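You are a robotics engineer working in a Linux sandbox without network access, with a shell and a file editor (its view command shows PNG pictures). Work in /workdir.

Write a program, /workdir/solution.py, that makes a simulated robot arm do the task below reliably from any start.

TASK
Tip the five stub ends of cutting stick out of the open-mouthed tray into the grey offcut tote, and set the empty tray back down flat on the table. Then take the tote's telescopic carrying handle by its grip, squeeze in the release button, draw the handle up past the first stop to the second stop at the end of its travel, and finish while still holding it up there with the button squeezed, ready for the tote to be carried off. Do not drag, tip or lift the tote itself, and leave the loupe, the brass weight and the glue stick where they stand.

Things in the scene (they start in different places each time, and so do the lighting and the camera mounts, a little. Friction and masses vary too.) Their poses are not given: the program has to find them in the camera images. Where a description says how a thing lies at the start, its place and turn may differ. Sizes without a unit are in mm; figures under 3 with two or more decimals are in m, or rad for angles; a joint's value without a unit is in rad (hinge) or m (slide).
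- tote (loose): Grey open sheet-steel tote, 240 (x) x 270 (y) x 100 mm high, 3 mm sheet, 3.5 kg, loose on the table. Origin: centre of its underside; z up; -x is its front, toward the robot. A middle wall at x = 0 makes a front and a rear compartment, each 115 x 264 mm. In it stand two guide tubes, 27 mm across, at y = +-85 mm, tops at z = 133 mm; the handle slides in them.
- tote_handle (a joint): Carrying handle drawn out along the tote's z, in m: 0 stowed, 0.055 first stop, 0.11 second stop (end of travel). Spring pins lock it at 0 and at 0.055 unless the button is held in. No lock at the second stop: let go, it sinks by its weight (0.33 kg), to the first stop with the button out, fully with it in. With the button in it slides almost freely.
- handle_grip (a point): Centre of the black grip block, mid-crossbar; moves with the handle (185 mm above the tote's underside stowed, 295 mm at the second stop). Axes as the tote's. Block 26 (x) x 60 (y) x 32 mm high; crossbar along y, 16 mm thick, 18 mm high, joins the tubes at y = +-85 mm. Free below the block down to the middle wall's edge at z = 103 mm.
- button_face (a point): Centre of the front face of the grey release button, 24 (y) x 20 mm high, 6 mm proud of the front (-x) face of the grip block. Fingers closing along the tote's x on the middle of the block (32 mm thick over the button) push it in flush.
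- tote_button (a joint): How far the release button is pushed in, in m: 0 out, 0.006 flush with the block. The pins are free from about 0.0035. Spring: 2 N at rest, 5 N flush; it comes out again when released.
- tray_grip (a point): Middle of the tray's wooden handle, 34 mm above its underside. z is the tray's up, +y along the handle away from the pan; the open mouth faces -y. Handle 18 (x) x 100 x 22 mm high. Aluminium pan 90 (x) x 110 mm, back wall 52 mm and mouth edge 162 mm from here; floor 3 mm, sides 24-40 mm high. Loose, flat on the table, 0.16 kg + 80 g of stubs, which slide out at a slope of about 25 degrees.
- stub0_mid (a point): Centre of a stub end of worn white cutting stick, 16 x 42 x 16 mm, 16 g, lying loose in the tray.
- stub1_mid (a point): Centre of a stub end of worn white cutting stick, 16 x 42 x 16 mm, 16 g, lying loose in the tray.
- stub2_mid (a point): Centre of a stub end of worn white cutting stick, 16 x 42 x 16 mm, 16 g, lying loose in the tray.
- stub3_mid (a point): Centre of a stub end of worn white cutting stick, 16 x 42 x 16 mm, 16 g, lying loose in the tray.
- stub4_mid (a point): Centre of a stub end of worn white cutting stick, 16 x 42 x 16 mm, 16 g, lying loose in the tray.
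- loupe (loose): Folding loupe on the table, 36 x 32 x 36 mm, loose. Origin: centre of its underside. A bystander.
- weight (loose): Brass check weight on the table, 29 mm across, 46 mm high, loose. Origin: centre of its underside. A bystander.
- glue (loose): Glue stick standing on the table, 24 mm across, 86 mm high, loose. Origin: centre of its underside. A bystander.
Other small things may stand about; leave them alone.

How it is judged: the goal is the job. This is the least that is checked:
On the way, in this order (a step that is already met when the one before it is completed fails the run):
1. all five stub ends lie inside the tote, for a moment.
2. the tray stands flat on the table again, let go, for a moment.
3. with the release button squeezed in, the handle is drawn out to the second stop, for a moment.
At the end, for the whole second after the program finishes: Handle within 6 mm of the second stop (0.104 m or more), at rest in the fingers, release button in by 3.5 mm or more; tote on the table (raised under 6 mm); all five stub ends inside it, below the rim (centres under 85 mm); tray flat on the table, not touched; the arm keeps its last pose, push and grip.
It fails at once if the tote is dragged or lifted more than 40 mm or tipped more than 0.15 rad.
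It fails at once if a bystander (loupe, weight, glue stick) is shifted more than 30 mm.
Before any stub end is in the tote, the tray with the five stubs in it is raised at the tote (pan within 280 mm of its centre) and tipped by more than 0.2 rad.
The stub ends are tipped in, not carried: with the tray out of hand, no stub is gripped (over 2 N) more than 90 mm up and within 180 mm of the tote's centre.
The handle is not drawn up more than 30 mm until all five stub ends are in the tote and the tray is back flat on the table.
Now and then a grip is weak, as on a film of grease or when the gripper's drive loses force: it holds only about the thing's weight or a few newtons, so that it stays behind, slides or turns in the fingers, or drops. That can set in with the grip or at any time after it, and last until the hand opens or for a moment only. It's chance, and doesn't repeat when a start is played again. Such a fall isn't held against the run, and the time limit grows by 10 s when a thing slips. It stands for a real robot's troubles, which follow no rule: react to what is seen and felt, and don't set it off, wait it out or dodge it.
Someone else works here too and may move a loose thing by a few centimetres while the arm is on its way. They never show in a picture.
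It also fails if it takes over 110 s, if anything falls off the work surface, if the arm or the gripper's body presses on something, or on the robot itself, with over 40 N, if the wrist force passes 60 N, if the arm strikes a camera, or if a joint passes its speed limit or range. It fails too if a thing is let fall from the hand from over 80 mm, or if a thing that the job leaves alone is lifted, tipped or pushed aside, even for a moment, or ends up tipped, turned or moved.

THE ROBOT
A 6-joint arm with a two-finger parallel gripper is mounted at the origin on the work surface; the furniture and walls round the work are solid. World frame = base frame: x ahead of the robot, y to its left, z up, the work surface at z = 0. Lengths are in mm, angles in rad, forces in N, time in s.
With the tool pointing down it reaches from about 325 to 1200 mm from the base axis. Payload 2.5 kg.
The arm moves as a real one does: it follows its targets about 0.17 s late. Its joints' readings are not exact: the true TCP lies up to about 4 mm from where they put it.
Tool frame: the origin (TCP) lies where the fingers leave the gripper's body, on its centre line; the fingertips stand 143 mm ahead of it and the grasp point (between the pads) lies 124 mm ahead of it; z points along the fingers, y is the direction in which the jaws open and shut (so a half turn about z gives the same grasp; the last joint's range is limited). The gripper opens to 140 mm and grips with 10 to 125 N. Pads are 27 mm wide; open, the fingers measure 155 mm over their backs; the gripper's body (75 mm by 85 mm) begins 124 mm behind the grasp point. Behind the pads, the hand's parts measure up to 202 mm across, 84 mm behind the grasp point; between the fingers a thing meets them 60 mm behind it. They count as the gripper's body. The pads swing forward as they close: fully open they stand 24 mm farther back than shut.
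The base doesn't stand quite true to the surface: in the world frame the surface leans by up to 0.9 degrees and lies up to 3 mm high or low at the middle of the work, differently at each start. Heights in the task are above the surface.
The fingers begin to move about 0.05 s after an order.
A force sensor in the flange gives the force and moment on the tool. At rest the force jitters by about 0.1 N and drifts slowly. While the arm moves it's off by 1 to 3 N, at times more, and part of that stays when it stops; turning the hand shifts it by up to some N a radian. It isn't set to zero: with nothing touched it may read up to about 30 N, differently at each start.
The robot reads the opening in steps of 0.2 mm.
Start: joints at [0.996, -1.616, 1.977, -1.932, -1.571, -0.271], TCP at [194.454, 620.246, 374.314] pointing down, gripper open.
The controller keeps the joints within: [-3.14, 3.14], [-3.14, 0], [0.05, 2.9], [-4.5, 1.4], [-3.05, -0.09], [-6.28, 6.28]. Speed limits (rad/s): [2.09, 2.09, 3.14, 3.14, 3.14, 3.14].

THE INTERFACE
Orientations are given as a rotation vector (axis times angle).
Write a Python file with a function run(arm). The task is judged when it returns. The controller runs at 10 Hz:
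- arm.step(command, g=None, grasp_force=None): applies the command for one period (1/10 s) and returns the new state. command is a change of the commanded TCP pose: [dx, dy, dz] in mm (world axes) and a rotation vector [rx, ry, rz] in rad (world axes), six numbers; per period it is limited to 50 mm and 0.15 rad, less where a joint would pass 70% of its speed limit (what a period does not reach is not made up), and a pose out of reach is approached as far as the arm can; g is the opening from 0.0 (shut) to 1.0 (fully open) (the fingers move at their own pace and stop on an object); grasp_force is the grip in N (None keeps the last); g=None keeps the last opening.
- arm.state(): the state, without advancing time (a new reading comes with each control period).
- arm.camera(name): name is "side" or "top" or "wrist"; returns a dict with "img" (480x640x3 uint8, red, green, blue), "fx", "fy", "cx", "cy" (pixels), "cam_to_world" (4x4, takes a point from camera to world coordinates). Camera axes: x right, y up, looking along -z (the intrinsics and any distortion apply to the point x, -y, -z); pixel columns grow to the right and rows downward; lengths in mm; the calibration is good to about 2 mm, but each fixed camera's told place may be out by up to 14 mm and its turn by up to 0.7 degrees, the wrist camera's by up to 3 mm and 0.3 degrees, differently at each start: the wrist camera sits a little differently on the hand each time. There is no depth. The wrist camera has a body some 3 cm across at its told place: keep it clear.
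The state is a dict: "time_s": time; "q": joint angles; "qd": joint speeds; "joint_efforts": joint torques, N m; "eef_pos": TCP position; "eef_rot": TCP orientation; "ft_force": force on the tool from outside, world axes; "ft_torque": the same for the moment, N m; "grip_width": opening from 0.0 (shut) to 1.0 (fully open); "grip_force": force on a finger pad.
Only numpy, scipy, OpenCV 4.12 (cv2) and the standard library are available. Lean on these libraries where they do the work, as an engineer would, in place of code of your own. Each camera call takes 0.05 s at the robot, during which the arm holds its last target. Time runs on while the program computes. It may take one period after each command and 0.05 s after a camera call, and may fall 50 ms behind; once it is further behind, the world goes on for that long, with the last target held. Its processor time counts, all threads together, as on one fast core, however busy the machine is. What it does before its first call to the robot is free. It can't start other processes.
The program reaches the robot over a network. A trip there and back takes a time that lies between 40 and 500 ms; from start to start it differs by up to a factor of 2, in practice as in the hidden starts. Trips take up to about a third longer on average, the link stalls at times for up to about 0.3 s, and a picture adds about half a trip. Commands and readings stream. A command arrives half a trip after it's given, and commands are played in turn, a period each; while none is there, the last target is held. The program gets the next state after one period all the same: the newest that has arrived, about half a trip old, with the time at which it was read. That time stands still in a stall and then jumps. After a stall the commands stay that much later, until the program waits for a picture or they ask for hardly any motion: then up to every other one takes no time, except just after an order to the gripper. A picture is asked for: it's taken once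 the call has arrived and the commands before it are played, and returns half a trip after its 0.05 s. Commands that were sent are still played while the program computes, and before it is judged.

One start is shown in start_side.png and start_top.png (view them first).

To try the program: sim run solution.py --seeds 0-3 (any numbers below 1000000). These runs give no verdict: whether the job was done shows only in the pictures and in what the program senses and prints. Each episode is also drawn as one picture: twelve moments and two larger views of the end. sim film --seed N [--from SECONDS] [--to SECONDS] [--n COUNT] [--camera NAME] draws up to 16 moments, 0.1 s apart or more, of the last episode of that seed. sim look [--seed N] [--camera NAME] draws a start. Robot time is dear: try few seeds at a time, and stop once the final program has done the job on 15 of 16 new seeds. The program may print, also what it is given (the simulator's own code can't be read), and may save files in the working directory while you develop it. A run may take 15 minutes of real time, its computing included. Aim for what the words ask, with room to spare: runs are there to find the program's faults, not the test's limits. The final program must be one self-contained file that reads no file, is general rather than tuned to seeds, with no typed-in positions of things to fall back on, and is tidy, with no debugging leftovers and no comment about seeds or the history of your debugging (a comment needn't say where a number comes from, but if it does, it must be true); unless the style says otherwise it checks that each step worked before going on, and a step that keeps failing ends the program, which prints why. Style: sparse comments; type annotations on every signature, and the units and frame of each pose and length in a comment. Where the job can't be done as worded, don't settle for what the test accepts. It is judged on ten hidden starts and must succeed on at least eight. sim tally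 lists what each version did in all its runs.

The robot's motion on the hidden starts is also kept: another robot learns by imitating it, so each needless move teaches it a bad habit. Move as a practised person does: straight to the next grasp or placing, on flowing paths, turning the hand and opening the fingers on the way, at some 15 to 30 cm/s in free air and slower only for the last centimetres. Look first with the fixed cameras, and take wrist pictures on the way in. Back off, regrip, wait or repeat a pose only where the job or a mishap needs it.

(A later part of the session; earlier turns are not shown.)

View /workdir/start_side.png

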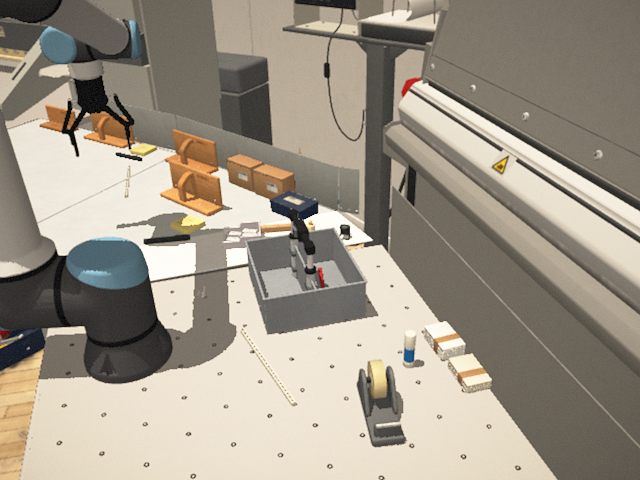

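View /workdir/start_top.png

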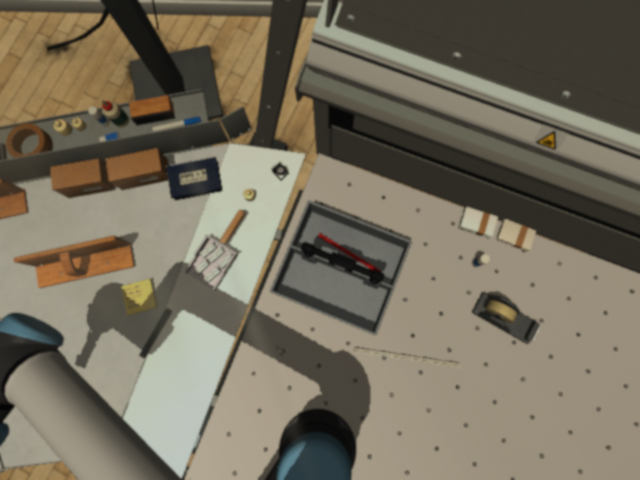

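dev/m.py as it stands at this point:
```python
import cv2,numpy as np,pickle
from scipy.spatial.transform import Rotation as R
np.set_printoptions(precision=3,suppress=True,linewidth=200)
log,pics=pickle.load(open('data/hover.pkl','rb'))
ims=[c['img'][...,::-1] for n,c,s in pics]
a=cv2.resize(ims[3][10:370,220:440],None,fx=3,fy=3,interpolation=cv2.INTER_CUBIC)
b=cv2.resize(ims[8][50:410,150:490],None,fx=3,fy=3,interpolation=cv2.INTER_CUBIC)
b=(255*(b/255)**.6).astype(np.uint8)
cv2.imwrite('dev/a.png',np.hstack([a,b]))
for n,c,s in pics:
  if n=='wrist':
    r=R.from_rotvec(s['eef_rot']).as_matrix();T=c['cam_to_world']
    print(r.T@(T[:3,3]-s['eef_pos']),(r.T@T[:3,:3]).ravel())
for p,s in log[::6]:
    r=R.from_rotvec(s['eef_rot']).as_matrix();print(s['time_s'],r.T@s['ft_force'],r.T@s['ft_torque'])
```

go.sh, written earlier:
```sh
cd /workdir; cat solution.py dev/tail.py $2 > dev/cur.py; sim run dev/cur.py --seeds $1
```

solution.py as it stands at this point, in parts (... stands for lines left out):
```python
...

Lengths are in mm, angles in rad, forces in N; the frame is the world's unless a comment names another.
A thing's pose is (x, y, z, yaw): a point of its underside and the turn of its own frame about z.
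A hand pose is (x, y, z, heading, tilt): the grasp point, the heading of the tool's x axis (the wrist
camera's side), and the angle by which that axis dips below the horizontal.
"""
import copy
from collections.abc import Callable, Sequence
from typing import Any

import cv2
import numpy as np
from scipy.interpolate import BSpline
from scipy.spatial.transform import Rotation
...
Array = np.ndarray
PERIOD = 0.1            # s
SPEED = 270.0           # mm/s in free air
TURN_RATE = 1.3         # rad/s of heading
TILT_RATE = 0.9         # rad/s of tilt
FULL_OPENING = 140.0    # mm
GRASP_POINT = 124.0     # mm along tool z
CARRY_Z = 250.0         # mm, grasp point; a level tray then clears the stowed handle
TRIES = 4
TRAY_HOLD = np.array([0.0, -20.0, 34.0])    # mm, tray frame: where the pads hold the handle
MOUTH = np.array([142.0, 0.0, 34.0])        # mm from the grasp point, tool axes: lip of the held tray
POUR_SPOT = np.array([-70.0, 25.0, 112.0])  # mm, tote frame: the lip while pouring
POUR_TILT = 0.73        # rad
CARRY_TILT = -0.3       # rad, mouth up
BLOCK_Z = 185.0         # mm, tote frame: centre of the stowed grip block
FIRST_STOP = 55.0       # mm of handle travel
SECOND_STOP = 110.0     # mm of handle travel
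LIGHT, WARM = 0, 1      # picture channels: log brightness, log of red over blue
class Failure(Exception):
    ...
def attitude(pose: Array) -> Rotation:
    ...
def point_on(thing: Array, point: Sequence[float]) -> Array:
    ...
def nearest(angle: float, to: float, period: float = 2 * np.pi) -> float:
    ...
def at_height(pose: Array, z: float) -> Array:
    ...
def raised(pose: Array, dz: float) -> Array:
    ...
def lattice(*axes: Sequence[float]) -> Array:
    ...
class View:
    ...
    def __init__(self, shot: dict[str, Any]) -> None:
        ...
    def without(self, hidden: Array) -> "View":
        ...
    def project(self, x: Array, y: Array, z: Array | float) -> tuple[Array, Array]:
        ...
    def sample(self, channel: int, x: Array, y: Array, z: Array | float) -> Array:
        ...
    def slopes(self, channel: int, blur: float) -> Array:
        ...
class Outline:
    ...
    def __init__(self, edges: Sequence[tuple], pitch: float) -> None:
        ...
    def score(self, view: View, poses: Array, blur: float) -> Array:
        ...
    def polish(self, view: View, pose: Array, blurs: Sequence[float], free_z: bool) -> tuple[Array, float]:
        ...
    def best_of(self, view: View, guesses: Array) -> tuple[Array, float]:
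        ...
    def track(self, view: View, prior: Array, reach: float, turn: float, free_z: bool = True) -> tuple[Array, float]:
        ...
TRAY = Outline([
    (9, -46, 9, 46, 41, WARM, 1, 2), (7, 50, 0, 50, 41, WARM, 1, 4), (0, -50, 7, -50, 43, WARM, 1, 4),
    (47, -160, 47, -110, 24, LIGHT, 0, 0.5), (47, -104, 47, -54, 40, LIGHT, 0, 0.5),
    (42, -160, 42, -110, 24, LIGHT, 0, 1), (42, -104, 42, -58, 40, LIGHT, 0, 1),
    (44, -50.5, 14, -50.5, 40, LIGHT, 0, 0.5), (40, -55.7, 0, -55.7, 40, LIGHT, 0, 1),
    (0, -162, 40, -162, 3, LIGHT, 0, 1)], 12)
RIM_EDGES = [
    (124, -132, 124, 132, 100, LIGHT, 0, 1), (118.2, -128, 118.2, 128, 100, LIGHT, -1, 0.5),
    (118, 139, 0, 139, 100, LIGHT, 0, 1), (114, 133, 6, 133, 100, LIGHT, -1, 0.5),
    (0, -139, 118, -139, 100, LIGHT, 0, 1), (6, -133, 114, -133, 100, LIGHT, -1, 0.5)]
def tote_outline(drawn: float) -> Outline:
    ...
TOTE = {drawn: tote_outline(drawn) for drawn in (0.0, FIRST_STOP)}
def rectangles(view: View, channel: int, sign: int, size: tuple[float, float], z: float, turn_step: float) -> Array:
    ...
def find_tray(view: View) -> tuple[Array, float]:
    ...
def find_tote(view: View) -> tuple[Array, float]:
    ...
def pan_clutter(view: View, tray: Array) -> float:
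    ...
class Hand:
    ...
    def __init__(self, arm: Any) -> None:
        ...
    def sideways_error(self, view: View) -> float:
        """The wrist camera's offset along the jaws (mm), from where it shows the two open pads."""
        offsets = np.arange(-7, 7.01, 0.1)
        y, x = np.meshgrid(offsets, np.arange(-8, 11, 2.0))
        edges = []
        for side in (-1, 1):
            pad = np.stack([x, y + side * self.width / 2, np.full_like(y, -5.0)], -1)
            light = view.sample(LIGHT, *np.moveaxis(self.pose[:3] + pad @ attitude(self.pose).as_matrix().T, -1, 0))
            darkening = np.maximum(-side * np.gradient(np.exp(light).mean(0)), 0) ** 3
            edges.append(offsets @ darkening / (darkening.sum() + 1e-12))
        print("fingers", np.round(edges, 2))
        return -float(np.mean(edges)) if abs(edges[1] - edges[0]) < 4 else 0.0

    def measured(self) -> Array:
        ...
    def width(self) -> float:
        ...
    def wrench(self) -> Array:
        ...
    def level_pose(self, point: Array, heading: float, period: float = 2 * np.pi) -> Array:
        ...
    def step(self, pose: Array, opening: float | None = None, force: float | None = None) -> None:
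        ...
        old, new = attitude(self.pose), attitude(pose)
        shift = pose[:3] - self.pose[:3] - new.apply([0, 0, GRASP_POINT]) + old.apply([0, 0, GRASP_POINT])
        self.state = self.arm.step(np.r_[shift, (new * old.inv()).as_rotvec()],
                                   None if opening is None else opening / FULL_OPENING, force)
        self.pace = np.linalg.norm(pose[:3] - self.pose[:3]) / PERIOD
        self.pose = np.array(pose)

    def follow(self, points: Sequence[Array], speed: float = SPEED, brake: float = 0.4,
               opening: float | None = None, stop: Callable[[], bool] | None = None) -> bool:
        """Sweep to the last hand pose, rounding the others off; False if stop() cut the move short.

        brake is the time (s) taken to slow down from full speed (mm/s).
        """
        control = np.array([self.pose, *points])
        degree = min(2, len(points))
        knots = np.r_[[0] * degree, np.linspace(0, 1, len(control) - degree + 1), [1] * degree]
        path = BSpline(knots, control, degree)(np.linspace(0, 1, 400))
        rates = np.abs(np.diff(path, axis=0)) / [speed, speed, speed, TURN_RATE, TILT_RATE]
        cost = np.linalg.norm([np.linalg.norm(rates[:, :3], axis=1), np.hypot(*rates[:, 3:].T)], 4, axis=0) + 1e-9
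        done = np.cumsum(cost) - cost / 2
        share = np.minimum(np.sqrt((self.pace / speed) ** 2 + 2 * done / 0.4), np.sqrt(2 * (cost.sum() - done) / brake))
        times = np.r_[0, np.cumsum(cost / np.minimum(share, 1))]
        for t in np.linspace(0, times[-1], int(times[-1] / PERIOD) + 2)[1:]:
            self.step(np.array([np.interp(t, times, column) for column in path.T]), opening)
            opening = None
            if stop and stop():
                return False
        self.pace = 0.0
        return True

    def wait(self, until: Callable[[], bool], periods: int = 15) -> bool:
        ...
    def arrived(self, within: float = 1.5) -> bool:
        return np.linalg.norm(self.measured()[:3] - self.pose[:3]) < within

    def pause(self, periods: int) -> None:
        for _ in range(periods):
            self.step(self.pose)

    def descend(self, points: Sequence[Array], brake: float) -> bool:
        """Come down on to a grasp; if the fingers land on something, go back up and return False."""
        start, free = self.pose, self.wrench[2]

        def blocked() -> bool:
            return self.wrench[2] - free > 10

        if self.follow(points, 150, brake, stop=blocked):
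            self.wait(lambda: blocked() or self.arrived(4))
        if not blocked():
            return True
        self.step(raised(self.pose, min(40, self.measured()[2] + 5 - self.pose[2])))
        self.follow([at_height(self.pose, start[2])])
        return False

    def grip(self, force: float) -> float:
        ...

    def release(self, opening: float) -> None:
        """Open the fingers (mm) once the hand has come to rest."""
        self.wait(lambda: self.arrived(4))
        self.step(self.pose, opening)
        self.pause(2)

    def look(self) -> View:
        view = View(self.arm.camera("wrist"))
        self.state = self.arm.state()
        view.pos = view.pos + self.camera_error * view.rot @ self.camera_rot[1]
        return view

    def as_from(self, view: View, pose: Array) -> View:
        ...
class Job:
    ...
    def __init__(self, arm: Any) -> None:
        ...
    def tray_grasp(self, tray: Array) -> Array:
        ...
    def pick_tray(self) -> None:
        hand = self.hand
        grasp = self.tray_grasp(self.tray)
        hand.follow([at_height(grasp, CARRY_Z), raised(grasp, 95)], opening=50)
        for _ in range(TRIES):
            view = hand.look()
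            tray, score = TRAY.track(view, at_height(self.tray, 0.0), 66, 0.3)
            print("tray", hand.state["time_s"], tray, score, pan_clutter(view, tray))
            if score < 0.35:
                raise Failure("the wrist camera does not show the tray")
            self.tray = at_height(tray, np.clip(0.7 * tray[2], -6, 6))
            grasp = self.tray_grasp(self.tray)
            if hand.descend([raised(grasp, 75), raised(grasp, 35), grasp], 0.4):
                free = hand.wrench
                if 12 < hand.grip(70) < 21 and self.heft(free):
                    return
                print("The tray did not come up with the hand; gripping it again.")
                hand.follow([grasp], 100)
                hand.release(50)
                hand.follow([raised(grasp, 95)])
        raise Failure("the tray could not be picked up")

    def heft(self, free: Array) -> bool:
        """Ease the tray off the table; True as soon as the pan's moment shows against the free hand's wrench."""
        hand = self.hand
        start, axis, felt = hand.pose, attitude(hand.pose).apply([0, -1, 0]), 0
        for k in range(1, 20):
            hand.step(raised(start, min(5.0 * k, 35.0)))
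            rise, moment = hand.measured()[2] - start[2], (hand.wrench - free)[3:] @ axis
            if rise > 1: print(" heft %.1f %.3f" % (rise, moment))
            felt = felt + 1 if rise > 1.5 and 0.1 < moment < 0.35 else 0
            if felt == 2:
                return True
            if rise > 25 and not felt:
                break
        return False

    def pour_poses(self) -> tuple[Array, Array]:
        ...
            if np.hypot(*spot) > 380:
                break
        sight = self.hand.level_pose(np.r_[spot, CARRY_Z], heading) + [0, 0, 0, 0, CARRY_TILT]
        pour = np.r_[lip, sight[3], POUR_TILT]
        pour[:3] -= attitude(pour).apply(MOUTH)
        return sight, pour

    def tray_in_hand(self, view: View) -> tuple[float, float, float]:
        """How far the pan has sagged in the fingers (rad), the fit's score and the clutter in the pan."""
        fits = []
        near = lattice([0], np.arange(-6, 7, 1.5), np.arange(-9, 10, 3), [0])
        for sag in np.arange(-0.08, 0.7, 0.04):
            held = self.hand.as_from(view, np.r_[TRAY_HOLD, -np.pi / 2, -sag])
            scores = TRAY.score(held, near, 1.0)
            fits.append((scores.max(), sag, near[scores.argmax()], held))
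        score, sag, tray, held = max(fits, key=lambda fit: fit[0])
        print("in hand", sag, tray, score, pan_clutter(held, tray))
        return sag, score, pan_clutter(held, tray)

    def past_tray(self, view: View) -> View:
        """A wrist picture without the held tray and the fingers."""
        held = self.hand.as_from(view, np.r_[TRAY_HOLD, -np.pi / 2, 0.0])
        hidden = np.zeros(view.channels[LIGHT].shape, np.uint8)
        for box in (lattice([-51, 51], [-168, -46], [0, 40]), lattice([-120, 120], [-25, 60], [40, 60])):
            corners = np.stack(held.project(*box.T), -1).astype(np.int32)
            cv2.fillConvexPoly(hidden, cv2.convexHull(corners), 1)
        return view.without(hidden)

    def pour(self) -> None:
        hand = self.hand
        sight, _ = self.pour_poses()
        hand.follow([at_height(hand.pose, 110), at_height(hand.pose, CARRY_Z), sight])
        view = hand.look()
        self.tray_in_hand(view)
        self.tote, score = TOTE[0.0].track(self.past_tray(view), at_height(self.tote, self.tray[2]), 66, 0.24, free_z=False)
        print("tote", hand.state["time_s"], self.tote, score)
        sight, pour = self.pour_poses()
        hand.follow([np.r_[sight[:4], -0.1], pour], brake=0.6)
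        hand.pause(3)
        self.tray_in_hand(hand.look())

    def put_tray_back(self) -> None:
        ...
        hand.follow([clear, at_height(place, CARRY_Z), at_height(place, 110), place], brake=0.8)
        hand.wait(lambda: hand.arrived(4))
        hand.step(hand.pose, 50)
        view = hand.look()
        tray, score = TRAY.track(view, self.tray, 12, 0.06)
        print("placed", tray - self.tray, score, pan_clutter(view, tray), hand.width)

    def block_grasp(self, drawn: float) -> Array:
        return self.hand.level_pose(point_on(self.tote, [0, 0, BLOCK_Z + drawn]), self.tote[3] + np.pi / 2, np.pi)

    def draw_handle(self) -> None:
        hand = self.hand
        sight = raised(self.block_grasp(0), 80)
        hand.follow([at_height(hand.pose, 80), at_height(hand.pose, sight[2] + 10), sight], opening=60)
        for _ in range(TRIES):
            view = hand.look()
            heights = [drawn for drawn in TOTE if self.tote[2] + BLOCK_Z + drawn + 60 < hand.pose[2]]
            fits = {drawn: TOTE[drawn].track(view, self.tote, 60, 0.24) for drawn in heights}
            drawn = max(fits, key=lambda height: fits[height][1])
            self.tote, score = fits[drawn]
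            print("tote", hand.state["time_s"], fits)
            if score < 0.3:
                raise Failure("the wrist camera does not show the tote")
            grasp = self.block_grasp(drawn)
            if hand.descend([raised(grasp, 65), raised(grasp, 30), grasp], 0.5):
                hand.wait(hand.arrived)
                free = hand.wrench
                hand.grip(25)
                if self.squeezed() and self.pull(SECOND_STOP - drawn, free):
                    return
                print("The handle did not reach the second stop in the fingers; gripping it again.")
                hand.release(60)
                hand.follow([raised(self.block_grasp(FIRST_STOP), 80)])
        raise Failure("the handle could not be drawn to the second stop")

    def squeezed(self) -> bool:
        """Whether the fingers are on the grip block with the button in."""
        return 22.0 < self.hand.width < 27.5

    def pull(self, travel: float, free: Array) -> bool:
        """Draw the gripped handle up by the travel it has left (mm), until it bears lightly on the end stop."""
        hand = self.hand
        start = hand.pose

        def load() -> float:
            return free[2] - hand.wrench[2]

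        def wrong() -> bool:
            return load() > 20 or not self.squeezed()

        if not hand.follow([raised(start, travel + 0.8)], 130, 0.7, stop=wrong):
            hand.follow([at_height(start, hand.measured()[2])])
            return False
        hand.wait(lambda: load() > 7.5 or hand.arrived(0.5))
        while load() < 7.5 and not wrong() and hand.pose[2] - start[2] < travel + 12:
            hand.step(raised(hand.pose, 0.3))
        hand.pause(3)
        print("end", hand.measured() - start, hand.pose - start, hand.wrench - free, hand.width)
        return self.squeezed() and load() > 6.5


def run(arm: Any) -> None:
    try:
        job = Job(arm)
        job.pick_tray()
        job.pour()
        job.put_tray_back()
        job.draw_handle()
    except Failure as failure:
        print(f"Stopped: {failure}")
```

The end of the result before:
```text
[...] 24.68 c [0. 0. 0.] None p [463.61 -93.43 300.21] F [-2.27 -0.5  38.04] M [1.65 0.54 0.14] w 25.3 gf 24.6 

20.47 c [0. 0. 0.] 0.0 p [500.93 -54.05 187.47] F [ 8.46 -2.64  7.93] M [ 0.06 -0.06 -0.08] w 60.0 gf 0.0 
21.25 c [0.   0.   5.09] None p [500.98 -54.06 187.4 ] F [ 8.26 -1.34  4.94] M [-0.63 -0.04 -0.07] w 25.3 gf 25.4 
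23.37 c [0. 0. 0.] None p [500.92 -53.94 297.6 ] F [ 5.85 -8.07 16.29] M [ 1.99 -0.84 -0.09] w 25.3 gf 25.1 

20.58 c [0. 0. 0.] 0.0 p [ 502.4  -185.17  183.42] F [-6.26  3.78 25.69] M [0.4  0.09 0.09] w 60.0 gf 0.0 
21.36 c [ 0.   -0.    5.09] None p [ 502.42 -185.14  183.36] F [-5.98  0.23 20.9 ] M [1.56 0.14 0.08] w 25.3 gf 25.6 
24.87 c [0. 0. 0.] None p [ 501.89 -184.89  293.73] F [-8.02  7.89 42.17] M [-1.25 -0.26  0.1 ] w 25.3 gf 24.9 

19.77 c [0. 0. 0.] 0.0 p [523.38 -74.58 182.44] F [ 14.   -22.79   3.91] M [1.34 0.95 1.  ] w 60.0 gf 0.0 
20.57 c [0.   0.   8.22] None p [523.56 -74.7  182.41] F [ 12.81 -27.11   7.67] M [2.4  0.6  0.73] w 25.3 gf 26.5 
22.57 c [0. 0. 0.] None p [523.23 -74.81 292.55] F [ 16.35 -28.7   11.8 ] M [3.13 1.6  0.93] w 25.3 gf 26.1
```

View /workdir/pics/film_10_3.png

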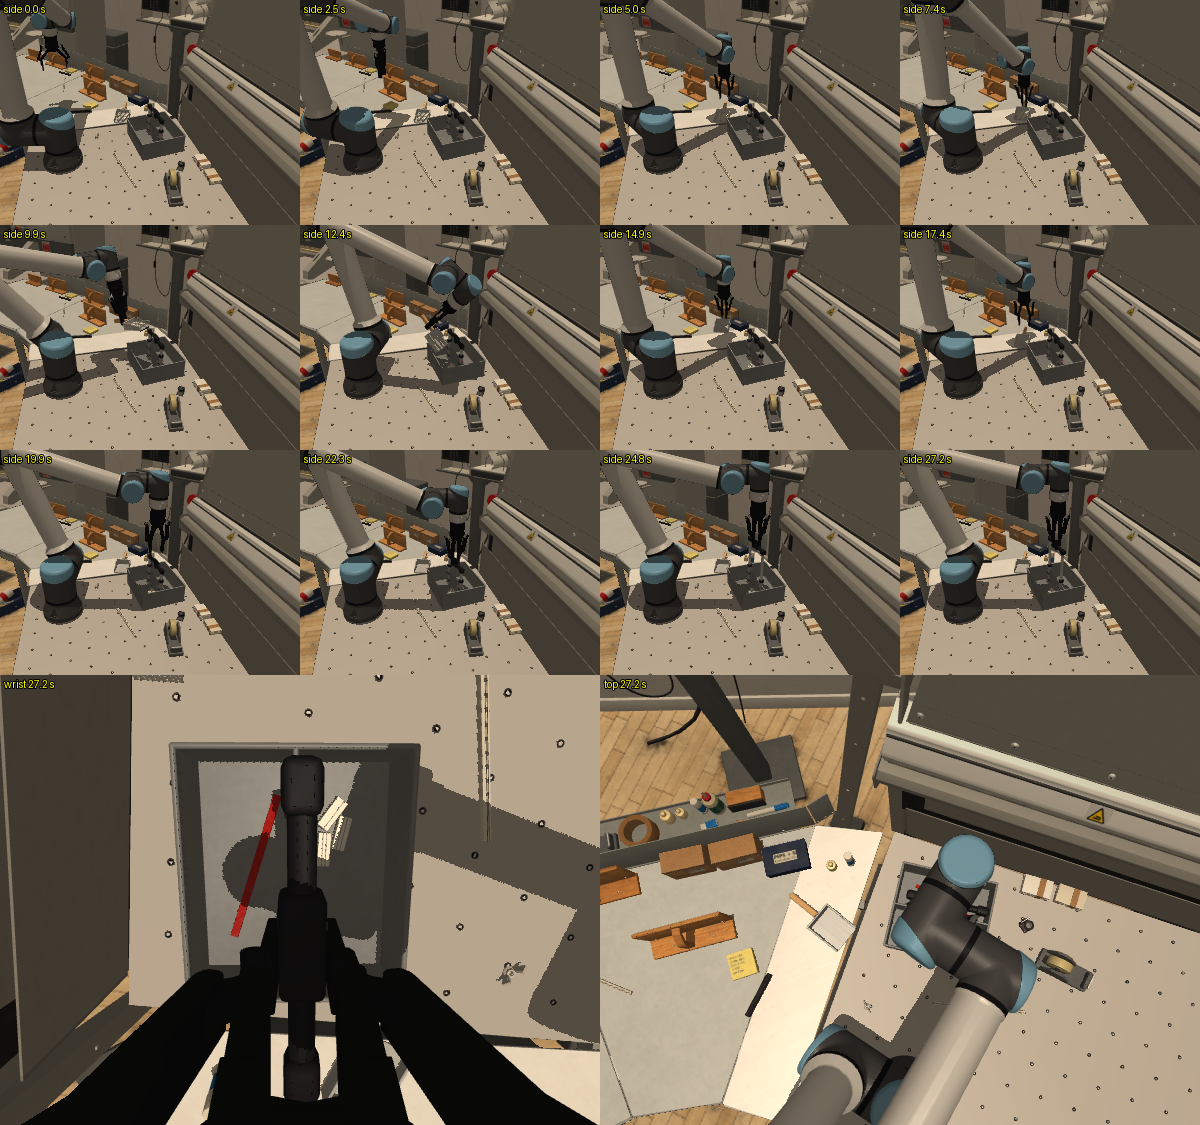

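```bash
cd /workdir; cat > dev/m.py <<'E'
import cv2,numpy as np,pickle
rows=[]
for idx,box in((2,(20,220,230,430)),(6,(60,310,220,470))):
  r=[]
  for k in range(1,7):
    log,pics=pickle.load(open('data/run_%03d.pkl'%k,'rb'))
    im=pics[idx][1]['img'][box[0]:box[1],box[2]:box[3],::-1];r.append(cv2.resize(im,(600,600),interpolation=cv2.INTER_CUBIC))
  rows+=[np.hstack(r[:3]),np.hstack(r[3:])]
cv2.imwrite('dev/a.png',np.vstack(rows[1:]))
E
python3 dev/m.py
```

View /workdir/dev/a.png

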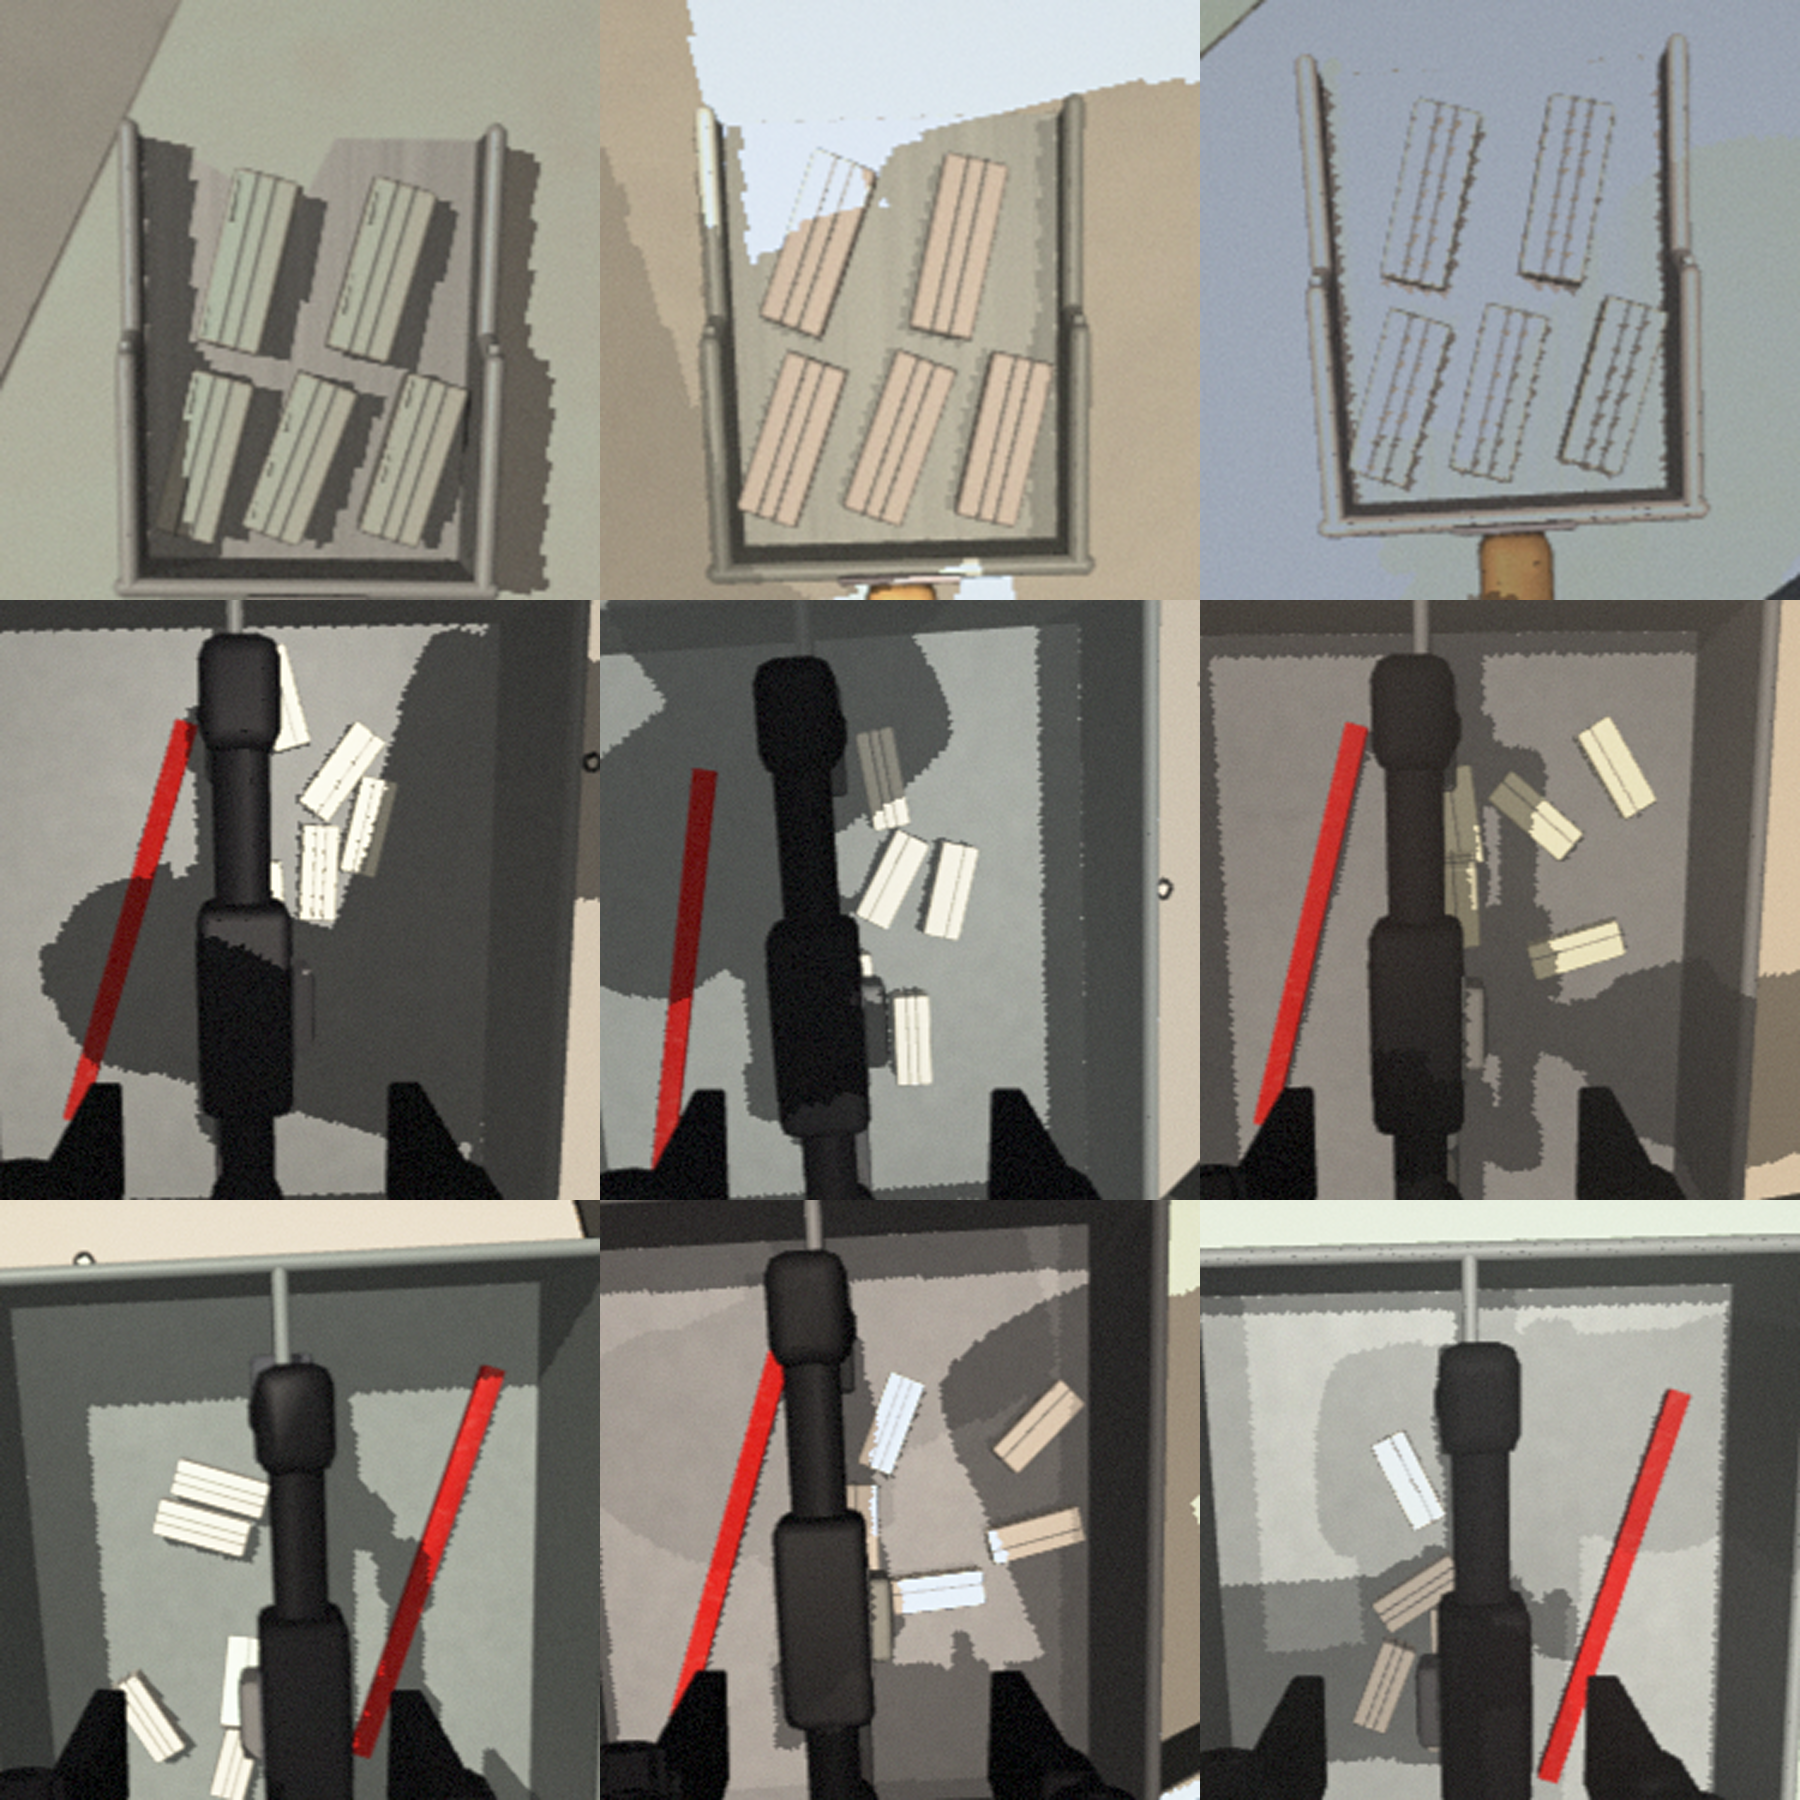

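```bash
cd /workdir; python3 - <<'E'
s=open('solution.py').read()
def rep(a,b):
    global s
    assert s.count(a)==1,a
    s=s.replace(a,b)
def between(a,b,new):
    global s
    i=s.index(a);j=s.index(b,i);s=s[:i]+new+s[j:]
between("    def follow(","        control = ",'''    def route(self, points: Sequence[Array], speed: float, brake: float) -> Array:
        """One hand pose per period on a sweep to the last of the points that rounds the others off.

        brake is the time (s) taken to slow down from full speed (mm/s).
        """
''')
between("        for t in np.linspace(0, times[-1]","    def wait(",'''        ticks = np.linspace(0, times[-1], int(times[-1] / PERIOD) + 2)[1:]
        return np.stack([np.interp(ticks, times, column) for column in path.T], -1)

    def follow(self, points: Sequence[Array], speed: float = SPEED, brake: float = 0.4,
               opening: float | None = None, guard: float = np.inf) -> bool:
        """Sweep through hand poses; stop and return False if pushed up by more than guard (N)."""
        free = self.wrench[2]
        for k, pose in enumerate(self.route(points, speed, brake)):
            self.step(pose, None if k else opening)
            if self.wrench[2] - free > guard:
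                self.step(raised(self.pose, np.clip(self.measured()[2] - self.pose[2], 0, 45)))
                self.pace = 0.0
                return False
        self.pace = 0.0
        return True

''')
between("    def descend(","    def look(self)",'''    def grip(self, force: float) -> Array:
        """Let the hand settle and shut the fingers; returns the wrench from just before they moved."""
        self.pause(2)
        before, free = self.width, self.wrench
        self.step(self.pose, 0.0, force)
        for _ in range(20):
            if self.width > before - 3:
                free = (free + 3 * self.wrench) / 4
            elif self.state["grip_force"] > 0.8 * force or self.width < 3:
                break
            self.step(self.pose)
        return free

    def release(self, opening: float) -> None:
        """Let the hand settle and open the fingers (mm)."""
        self.pause(3)
        self.step(self.pose, opening)

''')
rep("from collections.abc import Callable, Sequence","from collections.abc import Callable, Sequence")
between("            if hand.descend([raised(grasp, 75)","        raise Failure(\"the tray could not be picked",'''            if hand.follow([raised(grasp, 75), raised(grasp, 35), grasp], 170, guard=10):
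                free = hand.grip(70)
                if 12 < hand.width < 21 and self.heft(free):
                    return
                hand.follow([grasp], 100)
                hand.release(50)
                hand.pause(2)
            print("The tray did not come up with the hand; gripping it again.")
            hand.follow([raised(grasp, 95)])
''')
between("    def tray_in_hand(","    def past_tray(",'''    def tray_in_hand(self, view: View) -> tuple[float, float]:
        """The pan's sag in the fingers (rad; inf if the tray is out of place) and the clutter in it (mm2)."""
        fits = []
        near = lattice([0], np.arange(-6, 7, 1.5), np.arange(-9, 10, 3), [0])
        for sag in np.arange(-0.04, 0.7, 0.04):
            held = self.hand.as_from(view, np.r_[TRAY_HOLD, -np.pi / 2, -sag])
            scores = TRAY.score(held, near, 1.0)
            fits.append((scores.max(), sag, near[scores.argmax()], held))
        score, sag, tray, held = max(fits, key=lambda fit: fit[0])
        print("in hand", sag, tray, score, pan_clutter(held, tray))
        if score < 0.35 or self.hand.width < 10:
            return np.inf, 0.0
        return (sag if sag > 0.06 else 0.0), pan_clutter(held, tray)

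''')
between("    def pour(self)","    def block_grasp(",'''    def pour(self) -> bool:
        """Carry the tray to the tote and tip it; False if it has swung or dropped out of place on the way."""
        hand = self.hand
        hand.follow([raised(hand.pose, 45), at_height(hand.pose, CARRY_Z), self.pour_poses()[0]])
        view = hand.look()
        sag, _ = self.tray_in_hand(view)
        if sag > 0.35:
            return False
        tote, score = TOTE[0.0].track(self.past_tray(view), at_height(self.tote, self.tray[2]), 66, 0.24, free_z=False)
        print("tote", hand.state["time_s"], tote, score)
        if score < 0.07:
            raise Failure("the wrist camera does not show the tote beside the tray")
        self.tote = tote
        sight, pour = self.pour_poses()
        hand.follow([np.r_[sight[:4], min(-0.1 - sag, hand.pose[4] + 0.2)], pour - [0, 0, 0, 0, sag]], brake=0.6)
        hand.pause(5)
        return True

    def tray_place(self) -> Array:
        """Where the tray stood, moved off from the tote if that is now too close."""
        place, away = self.tray.copy(), (self.tray - self.tote) * [1, 1, 0, 0]
        outline = np.r_[lattice([-47, 0, 47], [-162, -107, -52], [0]), lattice([0], [0, 50], [0])]
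        for _ in range(12):
            local = Rotation.from_euler("z", -self.tote[3]).apply(point_on(place, outline) - self.tote[:3])
            if (np.abs(local[:, :2]) - [124, 139]).max(1).min() > 12:
                break
            place += 5 * away / np.linalg.norm(away)
        return place

    def put_tray_back(self) -> bool:
        """Stand the tray on the table again; True if its pan is empty."""
        hand = self.hand
        self.tray = self.tray_place()
        place = self.tray_grasp(self.tray)
        clear = np.r_[self.pour_poses()[0][:2], CARRY_Z + 10, hand.pose[3], -0.1]
        hand.follow([clear, at_height(place, CARRY_Z + 5), at_height(place, CARRY_Z - 20)])
        sag, _ = self.tray_in_hand(hand.look())
        if sag == 0:
            hand.follow([raised(place, 0.5)], brake=0.8, guard=15)
        elif hand.width > 10:
            print("The tray has swung down in the fingers; laying it down mouth first.")
            self.lay_down(place)
        hand.release(50)
        view = hand.look()
        tray, score = TRAY.track(view, self.tray, 12, 0.06)
        print("placed", tray - self.tray, score, pan_clutter(view, tray), hand.width)
        return True

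    def lay_down(self, place: Array) -> None:
        """Lower a hanging tray on to its lip and draw the hand back, so that it folds flat in a light grip."""
        hand = self.hand
        ahead = np.array([np.cos(place[3]), np.sin(place[3]), 0, 0, 0])
        arc = [raised(place, dz) + forward * ahead for forward, dz in ((130, 135), (60, 105), (10, 45), (0, 2))]
        hand.step(hand.pose, 0.0, 10)
        hand.follow(arc, 110, guard=25)

''')
between("            if hand.descend([raised(grasp, 65)","        raise Failure(\"the handle could not",'''            if hand.follow([raised(grasp, 65), raised(grasp, 30), grasp], 170, 0.5, guard=10):
                free = hand.grip(18)
                if self.pull(SECOND_STOP - drawn, free):
                    return
            print("The handle did not reach the second stop in the fingers; gripping it again.")
            passed_first_stop = hand.pose[2] > self.tote[2] + BLOCK_Z + FIRST_STOP - 15
            hand.release(60)
            hand.pause(2)
            hand.follow([raised(self.block_grasp(FIRST_STOP if passed_first_stop else 0.0), 80)])
''')
between("    def squeezed(","def run(",'''    def pull(self, travel: float, free: Array) -> bool:
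        """Draw the gripped handle up by the travel it has left (mm), until it bears lightly on the end stop."""
        hand = self.hand
        start = hand.pose

        def squeezed() -> bool:
            return 22.0 < hand.width < 27.5

        def load() -> float:
            return free[2] - hand.wrench[2]

        def rise(dz: float) -> None:
            """Go to dz (mm) above the grasp, giving way sideways so as not to drag the tote."""
            give = np.clip(0.015 * (hand.wrench - free)[:2], -0.15, 0.15)
            hand.step(np.r_[hand.pose[:2] + give, start[2] + dz, start[3:]])

        for pose in hand.route([raised(start, travel + 1.2)], 130, 0.7):
            if not squeezed() or load() > 18:
                hand.pace = 0.0
                hand.follow([at_height(hand.pose, hand.measured()[2])])
                return False
            rise(pose[2] - start[2])
        for dz in travel + np.array([1.2, 2.2, 3.2, 4.2]):
            rise(dz)
            for _ in range(12):
                if hand.measured()[2] - start[2] > dz - 0.7 or load() > 8:
                    break
                rise(dz)
            rise(dz)
            print("end", hand.state["time_s"], dz, hand.measured() - start, hand.pose - start, hand.wrench - free, hand.width)
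            if load() > 7 or not squeezed():
                break
        hand.step(raised(hand.pose, -max(load() - 10, 0) / 11))     # the arm gives about 1 mm for 11 N
        hand.pause(4)
        print("final", hand.measured() - start, hand.pose - start, hand.wrench - free, hand.width)
        return squeezed() and load() > 5.5 and hand.measured()[2] - start[2] > travel - 3


''')
rep('''        job.pour()
        job.put_tray_back()''','''        poured = job.pour()
        job.put_tray_back()
        if not poured:
            raise Failure("spilled")''')
rep('''        print("fingers", np.round(edges, 2))\n''','')
rep('''            if rise > 1: print(" heft %.1f %.3f" % (rise, moment))\n''','')
open('solution.py','w').write(s)
E
sh dev/go.sh 6-17 | grep -v drawn
```

```text
seed 6: ran (25.98 s, 0.24 s of it while the program computed)
  peaks (forces smoothed over 0.04 s; joint_speed as a share of its limit): {'wrist_N': 12.39, 'joint_speed': 0.48}
  printed:
    top [498.42 300.93   0.    -0.46] 0.5332768261432648 [ 487.61 -152.87    0.     -0.78] 0.589253842830658
    tray 4.525 [503.92 306.43   7.5   -0.42] 0.7255724966526031 912.75
    in hand -0.04 [ 0.  0. -6.  0.] 0.670348733663559 1057.75
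    tote 9.4583 [ 490.61 -144.62    5.25   -0.79] 0.18239052593708038
    in hand 0.04 [0. 0. 0. 0.] 0.620558351278305 16.75
    placed [ 0.25 -0.25  3.   -0.  ] 0.7071943283081055 70.5 49.99699999999999
    tote 19.9333 {0.0: (array([ 491.11, -145.37,    6.25,   -0.79]), 0.6179196834564209)}
    end 23.7917 111.2 [  0.51   0.17 110.38  -0.    -0.  ] [  1.15   0.01 111.2    0.     0.  ] [  4.74  -2.97 -11.78  -1.01  -1.63  -0.06] 25.431
    final [  0.63   0.16 110.37  -0.    -0.  ] [  1.15   0.01 111.04   0.     0.  ] [-1.34 -2.32 -8.84 -0.84  0.38 -0.04] 25.431
    saved 8
seed 7: ran (24.64 s, 0.21 s of it while the program computed)
  peaks (forces smoothed over 0.04 s; joint_speed as a share of its limit): {'wrist_N': 13.25, 'joint_speed': 0.45}
  printed:
    top [510.89 357.26   0.    -0.03] 0.5544095784425735 [507.13 -61.25   0.    -0.85] 0.5492479205131531
    tray 4.2083 [512.39 359.76   5.5    0.01] 0.6550394892692566 1128.25
    in hand -0.04 [ 0.  0. -6.  0.] 0.6968129277229309 1179.25
    tote 8.7833 [508.38 -61.5    3.85  -0.86] 0.17164158821105957
    in hand 0.0 [ 0.  0. -3.  0.] 0.5713231861591339 14.5
    placed [-0.25 -1.    4.5   0.  ] 0.5935499519109726 38.75 49.99699999999999
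    tote 18.8333 {0.0: (array([508.63, -62.25,   0.85,  -0.85]), 0.6021393537521362)}
    end 22.525 111.2 [ -0.76  -0.65 110.4   -0.    -0.  ] [ -0.76  -0.95 111.2    0.     0.  ] [  3.33  -4.9  -10.84  -1.44  -1.44  -0.15] 25.431
    final [ -0.95  -0.68 110.39  -0.    -0.  ] [ -0.76  -0.95 111.12   0.     0.  ] [  5.74   0.04 -10.68   0.01  -2.01  -0.14] 25.431
    saved 7
seed 8: ran (25.35 s, 0.17 s of it while the program computed)
  peaks (forces smoothed over 0.04 s; joint_speed as a share of its limit): {'wrist_N': 13.98, 'joint_speed': 0.43}
  printed:
    top [477.75 158.05   0.     3.3 ] 0.4719223380088806 [568.48 -89.5    0.    -0.35] 0.5961537957191467
    tray 3.9 [481.25 167.8    0.5    3.25] 0.6740118861198425 901.25
    in hand 0.0 [0. 0. 0. 0.] 0.707495242357254 1074.75
    tote 9.3167 [570.48 -82.     0.35  -0.36] 0.17973142862319946
    in hand 0.04 [0. 0. 0. 0.] 0.6539578139781952 0.0
    placed [0.25 0.   1.5  0.  ] 0.6550275385379791 0.0 49.99699999999999
    tote 19.6917 {0.0: (array([572.23, -77.  ,   1.85,  -0.36]), 0.6498214602470398)}
    end 23.2833 111.2 [  0.04   0.39 110.45   0.    -0.  ] [  0.42   0.3  111.2    0.     0.  ] [ 4.51 -0.29 -9.42 -0.19 -1.31  0.03] 25.431
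    final [  0.07   0.41 110.46  -0.    -0.  ] [  0.42   0.3  111.2    0.     0.  ] [ 2.59 -0.99 -9.17 -0.51 -0.81  0.04] 25.431
    saved 10
seed 9: ran (24.78 s, 0.23 s of it while the program computed)
  peaks (forces smoothed over 0.04 s; joint_speed as a share of its limit): {'wrist_N': 12.95, 'joint_speed': 0.55}
  printed:
    top [520.64 294.46   0.    -1.07] 0.5385977029800415 [ 486.71 -204.9     0.     -0.57] 0.6382654905319214
    tray 3.6417 [506.14 291.96   0.    -1.05] 0.6444144248962402 722.75
    in hand 0.0 [0. 0. 0. 0.] 0.6273244321346283 995.5
    tote 8.5667 [ 478.71 -212.4     0.     -0.57] 0.1542866975069046
    in hand -0.04 [ 0.   1.5 -6.   0. ] 0.574440598487854 37.75
    placed [ 0.25  0.    0.5  -0.  ] 0.6293092966079712 46.5 49.30499999999999
    tote 19.1167 {0.0: (array([ 475.46, -212.65,    3.  ,   -0.57]), 0.5705834627151489)}
    end 22.7167 111.2 [  0.2    0.79 110.38   0.     0.  ] [  0.55   0.66 111.2    0.     0.  ] [  5.15  -2.57 -12.21  -0.74  -1.78   0.  ] 25.431
    final [  0.26   0.82 110.36  -0.     0.  ] [  0.55   0.66 111.     0.     0.  ] [ 1.11 -2.95 -9.17 -0.95 -0.51  0.02] 25.431
    saved 9
seed 10: ran (27.14 s, 0.2 s of it while the program computed)
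  peaks (forces smoothed over 0.04 s; joint_speed as a share of its limit): {'wrist_N': 12.39, 'joint_speed': 0.45}
  printed:
    top [411.07 208.7    0.     3.38] 0.470321387052536 [447.82 -65.2    0.    -0.52] 0.629172682762146
    tray 3.675 [416.32 201.7  -14.5    3.34] 0.5716901421546936 760.5
    in hand 0.0 [ 0. -3.  9.  0.] 0.6017748415470123 1304.0
    tote 10.0917 [457.57 -73.95  -6.    -0.52] 0.1504424512386322
    in hand 0.04 [ 0.  -1.5  9.   0. ] 0.5901344567537308 5.75
    placed [0.25 2.25 9.   0.01] 0.6006123721599579 12.0 49.99699999999999
    tote 21.25 {0.0: (array([454.07, -73.45,   1.5 ,  -0.53]), 0.5327792167663574)}
    end 25.0 111.2 [  0.67  -0.19 110.38  -0.    -0.  ] [  1.25  -0.43 111.2    0.     0.  ] [  4.23  -2.65 -11.13  -0.88  -1.51  -0.18] 25.431
    final [  0.76  -0.22 110.37  -0.     0.  ] [  1.25  -0.43 111.1    0.     0.  ] [-0.55 -0.52 -7.57 -0.26  0.2  -0.18] 25.431
    saved 11
seed 11: ran (26.4 s, 0.23 s of it while the program computed)
  peaks (forces smoothed over 0.04 s; joint_speed as a share of its limit): {'wrist_N': 18.04, 'joint_speed': 0.41}
  printed:
    top [415.82 164.11   0.     2.98] 0.5036035776138306 [ 435.66 -194.44    0.     -0.93] 0.5778764486312866
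    tray 3.4833 [436.07 165.36  -5.     2.98] 0.6697493493556976 885.75
    in hand 0.0 [0. 0. 0. 0.] 0.6827257871627808 1055.0
    tote 9.375 [ 452.91 -196.44   -3.5    -0.94] 0.16652779281139374
    in hand -0.04 [ 0.   1.5 -9.   0. ] 0.6401798129081726 3.75
    placed [-0.25  0.    0.   -0.  ] 0.6551002264022827 8.0 49.99699999999999
    tote 20.5333 {0.0: (array([ 453.16, -199.19,   -6.5 ,   -0.93]), 0.5339605808258057)}
    end 24.3167 111.2 [ -0.51   0.7  110.42  -0.     0.  ] [ -0.4    0.59 111.2    0.     0.  ] [  2.78  -2.35 -11.8   -1.2   -1.2    0.07] 25.604
    final [ -0.62   0.76 110.4   -0.     0.  ] [ -0.4    0.59 111.04   0.     0.  ] [  2.29  -2.48 -10.76  -1.15  -1.08   0.05] 25.604
    saved 13
seed 12: ran (23.28 s, 0.25 s of it while the program computed)
  peaks (forces smoothed over 0.04 s; joint_speed as a share of its limit): {'wrist_N': 13.13, 'joint_speed': 0.42}
  printed:
    top [405.18 243.3    0.     1.84] 0.5221976935863495 [467.81 -43.54   0.    -0.89] 0.5732238292694092
    tray 3.3167 [406.43 238.3    1.5    1.89] 0.6389700770378113 1050.75
    in hand -0.04 [ 0.   1.5 -6.   0. ] 0.6570726335048676 1292.25
    tote 8.125 [474.81 -55.54   1.05  -0.88] 0.15940332412719727
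    in hand -0.04 [ 0.   1.5 -6.   0. ] 0.5934441089630127 16.0
    placed [-0.5  -0.25  0.   -0.  ] 0.6381438970565796 34.25 49.824
    tote 17.775 {0.0: (array([474.56, -53.54,   5.05,  -0.88]), 0.5639489889144897)}
    end 21.2667 111.2 [ -1.16   1.11 110.43   0.     0.  ] [ -1.03   1.02 111.2    0.     0.  ] [ 1.76  0.3  -9.93 -0.28 -0.95  0.08] 25.604
    final [ -1.24   1.16 110.45   0.     0.  ] [ -1.03   1.02 111.2    0.     0.  ] [  4.75  -1.49 -12.37  -0.84  -2.08   0.1 ] 25.431
    saved 12
seed 13: ran (25.74 s, 0.14 s of it while the program computed)
  peaks (forces smoothed over 0.04 s; joint_speed as a share of its limit): {'wrist_N': 13.12, 'joint_speed': 0.49}
  printed:
    top [631.87 228.23   0.     4.57] 0.5280828922986984 [540.22 -58.58   0.    -0.84] 0.5110567212104797
    tray 4.0833 [618.12 223.48   4.     4.52] 0.556424081325531 629.5
    in hand -0.04 [ 0.   1.5 -6.   0. ] 0.6409702301025391 1168.0
    tote 9.4917 [531.47 -66.83   2.8   -0.84] 0.16021160781383514
    in hand -0.04 [ 0.   1.5 -9.   0. ] 0.4907468408346176 3.75
    placed [ 0.75 -0.5   1.   -0.  ] 0.5319829285144806 26.75 49.99699999999999
    tote 19.8333 {0.0: (array([530.97, -67.08,   2.8 ,  -0.84]), 0.5822485089302063)}
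    end 23.625 111.2 [  0.65  -0.34 110.4    0.    -0.  ] [  1.13  -0.54 111.2    0.     0.  ] [  5.51  -2.24 -11.37  -0.71  -1.95   0.16] 25.431
    final [  0.73  -0.33 110.4    0.    -0.  ] [  1.13  -0.54 111.08   0.     0.  ] [ 1.25 -0.96 -8.9  -0.19 -0.6   0.15] 25.431
    saved 14
seed 14: ran (24.33 s, 0.31 s of it while the program computed)
  peaks (forces smoothed over 0.04 s; joint_speed as a share of its limit): {'wrist_N': 13.76, 'joint_speed': 0.45}
  printed:
    top [304.41 369.56   0.     0.99] 0.5744785368442535 [512.56 -88.24   0.    -0.12] 0.6254430413246155
    tray 3.1583 [311.16 360.56  -0.5    1.01] 0.5560713559389114 621.25
    in hand -0.04 [ 0.   1.5 -6.   0. ] 0.596783846616745 1152.75
    tote 7.9 [ 518.31 -102.49   -0.35   -0.14] 0.11178223043680191
    in hand -0.04 [ 0.   1.5 -9.   0. ] 0.5006319433450699 33.5
    placed [ 0.  0. -1.  0.] 0.5547593235969543 31.75 49.650999999999996
    tote 18.3333 {0.0: (array([ 517.31, -103.99,   -5.35,   -0.14]), 0.5132828950881958)}
    end 22.275 111.2 [ -1.29   0.86 110.41   0.     0.  ] [ -1.19   0.8  111.2    0.     0.  ] [  1.88   0.58 -10.5   -0.15  -1.14   0.06] 25.777
    final [ -1.36   0.92 110.42  -0.     0.  ] [ -1.19   0.8  111.15   0.     0.  ] [  4.73  -2.56 -12.45  -0.99  -2.2    0.11] 25.604
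    saved 15
seed 15: ran (25.02 s, 0.21 s of it while the program computed)
  peaks (forces smoothed over 0.04 s; joint_speed as a share of its limit): {'wrist_N': 20.16, 'joint_speed': 0.5}
  printed:
    top [492.03 219.15   0.     4.22] 0.5129514634609222 [511.55 -65.4    0.    -0.93] 0.5139145851135254
    tray 3.6333 [495.03 213.15   1.5    4.23] 0.6251404881477356 701.5
    in hand -0.04 [ 0.  0. -6.  0.] 0.6403979063034058 1066.25
    tote 9.1333 [510.8  -63.15   1.05  -0.94] 0.1753355711698532
    in hand 0.04 [0. 0. 0. 0.] 0.5999463796615601 0.75
    placed [-0.75 -0.25  2.5  -0.  ] 0.6265726685523987 9.0 49.99699999999999
    tote 19.225 {0.0: (array([516.3 , -72.9 ,   0.55,  -0.93]), 0.5233436226844788)}
    end 22.95 111.2 [ -0.39  -0.44 110.47  -0.    -0.  ] [ -0.3   -0.67 111.2    0.     0.  ] [  4.    -4.87 -11.38  -1.82  -1.58  -0.11] 25.431
    final [ -0.45  -0.5  110.47  -0.    -0.  ] [ -0.3   -0.67 111.07   0.     0.  ] [ 4.81 -0.07 -9.86 -0.24 -1.73 -0.12] 25.431
    saved 16
seed 16: ran (25.85 s, 0.18 s of it while the program computed)
  peaks (forces smoothed over 0.04 s; joint_speed as a share of its limit): {'wrist_N': 12.74, 'joint_speed': 0.52}
  printed:
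    top [524.81 234.24   0.     4.5 ] 0.5678398162126541 [491.79 -61.45   0.    -0.28] 0.550795316696167
    tray 3.8917 [536.31 248.49   4.5    4.5 ] 0.6297414600849152 855.0
    in hand -0.04 [ 0.   1.5 -6.   0. ] 0.6221095323562622 1115.5
    tote 9.3167 [500.54 -45.7    3.15  -0.33] 0.18350255489349365
    in hand -0.04 [ 0.   1.5 -9.   0. ] 0.5946306586265564 56.0
    placed [ 0.   0.   1.5 -0. ] 0.6041069626808167 69.5 49.99699999999999
    tote 20.05 {0.0: (array([505.04, -47.95,   6.15,  -0.31]), 0.6007143259048462)}
    end 23.7583 111.2 [ -0.23   0.96 110.41   0.     0.  ] [  0.14   1.04 111.2    0.     0.  ] [ 3.81 -0.39 -9.99 -0.31 -1.53 -0.  ] 25.431
    final [ -0.21   1.03 110.42  -0.    -0.  ] [  0.14   1.04 111.2    0.     0.  ] [  3.13  -3.69 -10.31  -1.32  -1.17   0.02] 25.431
    saved 17
seed 17: ran (23.84 s, 0.21 s of it while the program computed)
  peaks (forces smoothed over 0.04 s; joint_speed as a share of its limit): {'wrist_N': 12.68, 'joint_speed': 0.37}
  printed:
    top [347.25 232.54   0.     1.75] 0.5215004682540894 [ 492.58 -109.63    0.     -0.79] 0.5487533807754517
    tray 3.3167 [368.75 228.54   8.     1.79] 0.6515357196331024 1145.25
    in hand 0.0 [0.  1.5 3.  0. ] 0.6738138198852539 1311.75
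    tote 8.1333 [ 505.33 -109.13    5.6    -0.82] 0.16511216759681702
    in hand 0.04 [0. 3. 0. 0.] 0.6351460218429565 0.0
    placed [-2. -1.  0.  0.] 0.6651355624198914 0.0 49.99699999999999
    tote 18.0917 {0.0: (array([ 513.83, -113.63,    4.6 ,   -0.81]), 0.5578570365905762)}
    end 21.7833 111.2 [ -0.4   -0.69 110.4   -0.     0.  ] [ -0.24  -0.96 111.2    0.     0.  ] [  3.44  -3.23 -11.19  -1.32  -1.19   0.21] 25.431
    final [ -0.46  -0.73 110.38   0.     0.  ] [ -0.24  -0.96 111.09   0.     0.  ] [ 4.2  -0.49 -9.86 -0.32 -1.41  0.15] 25.431
    saved 18
12 run
```

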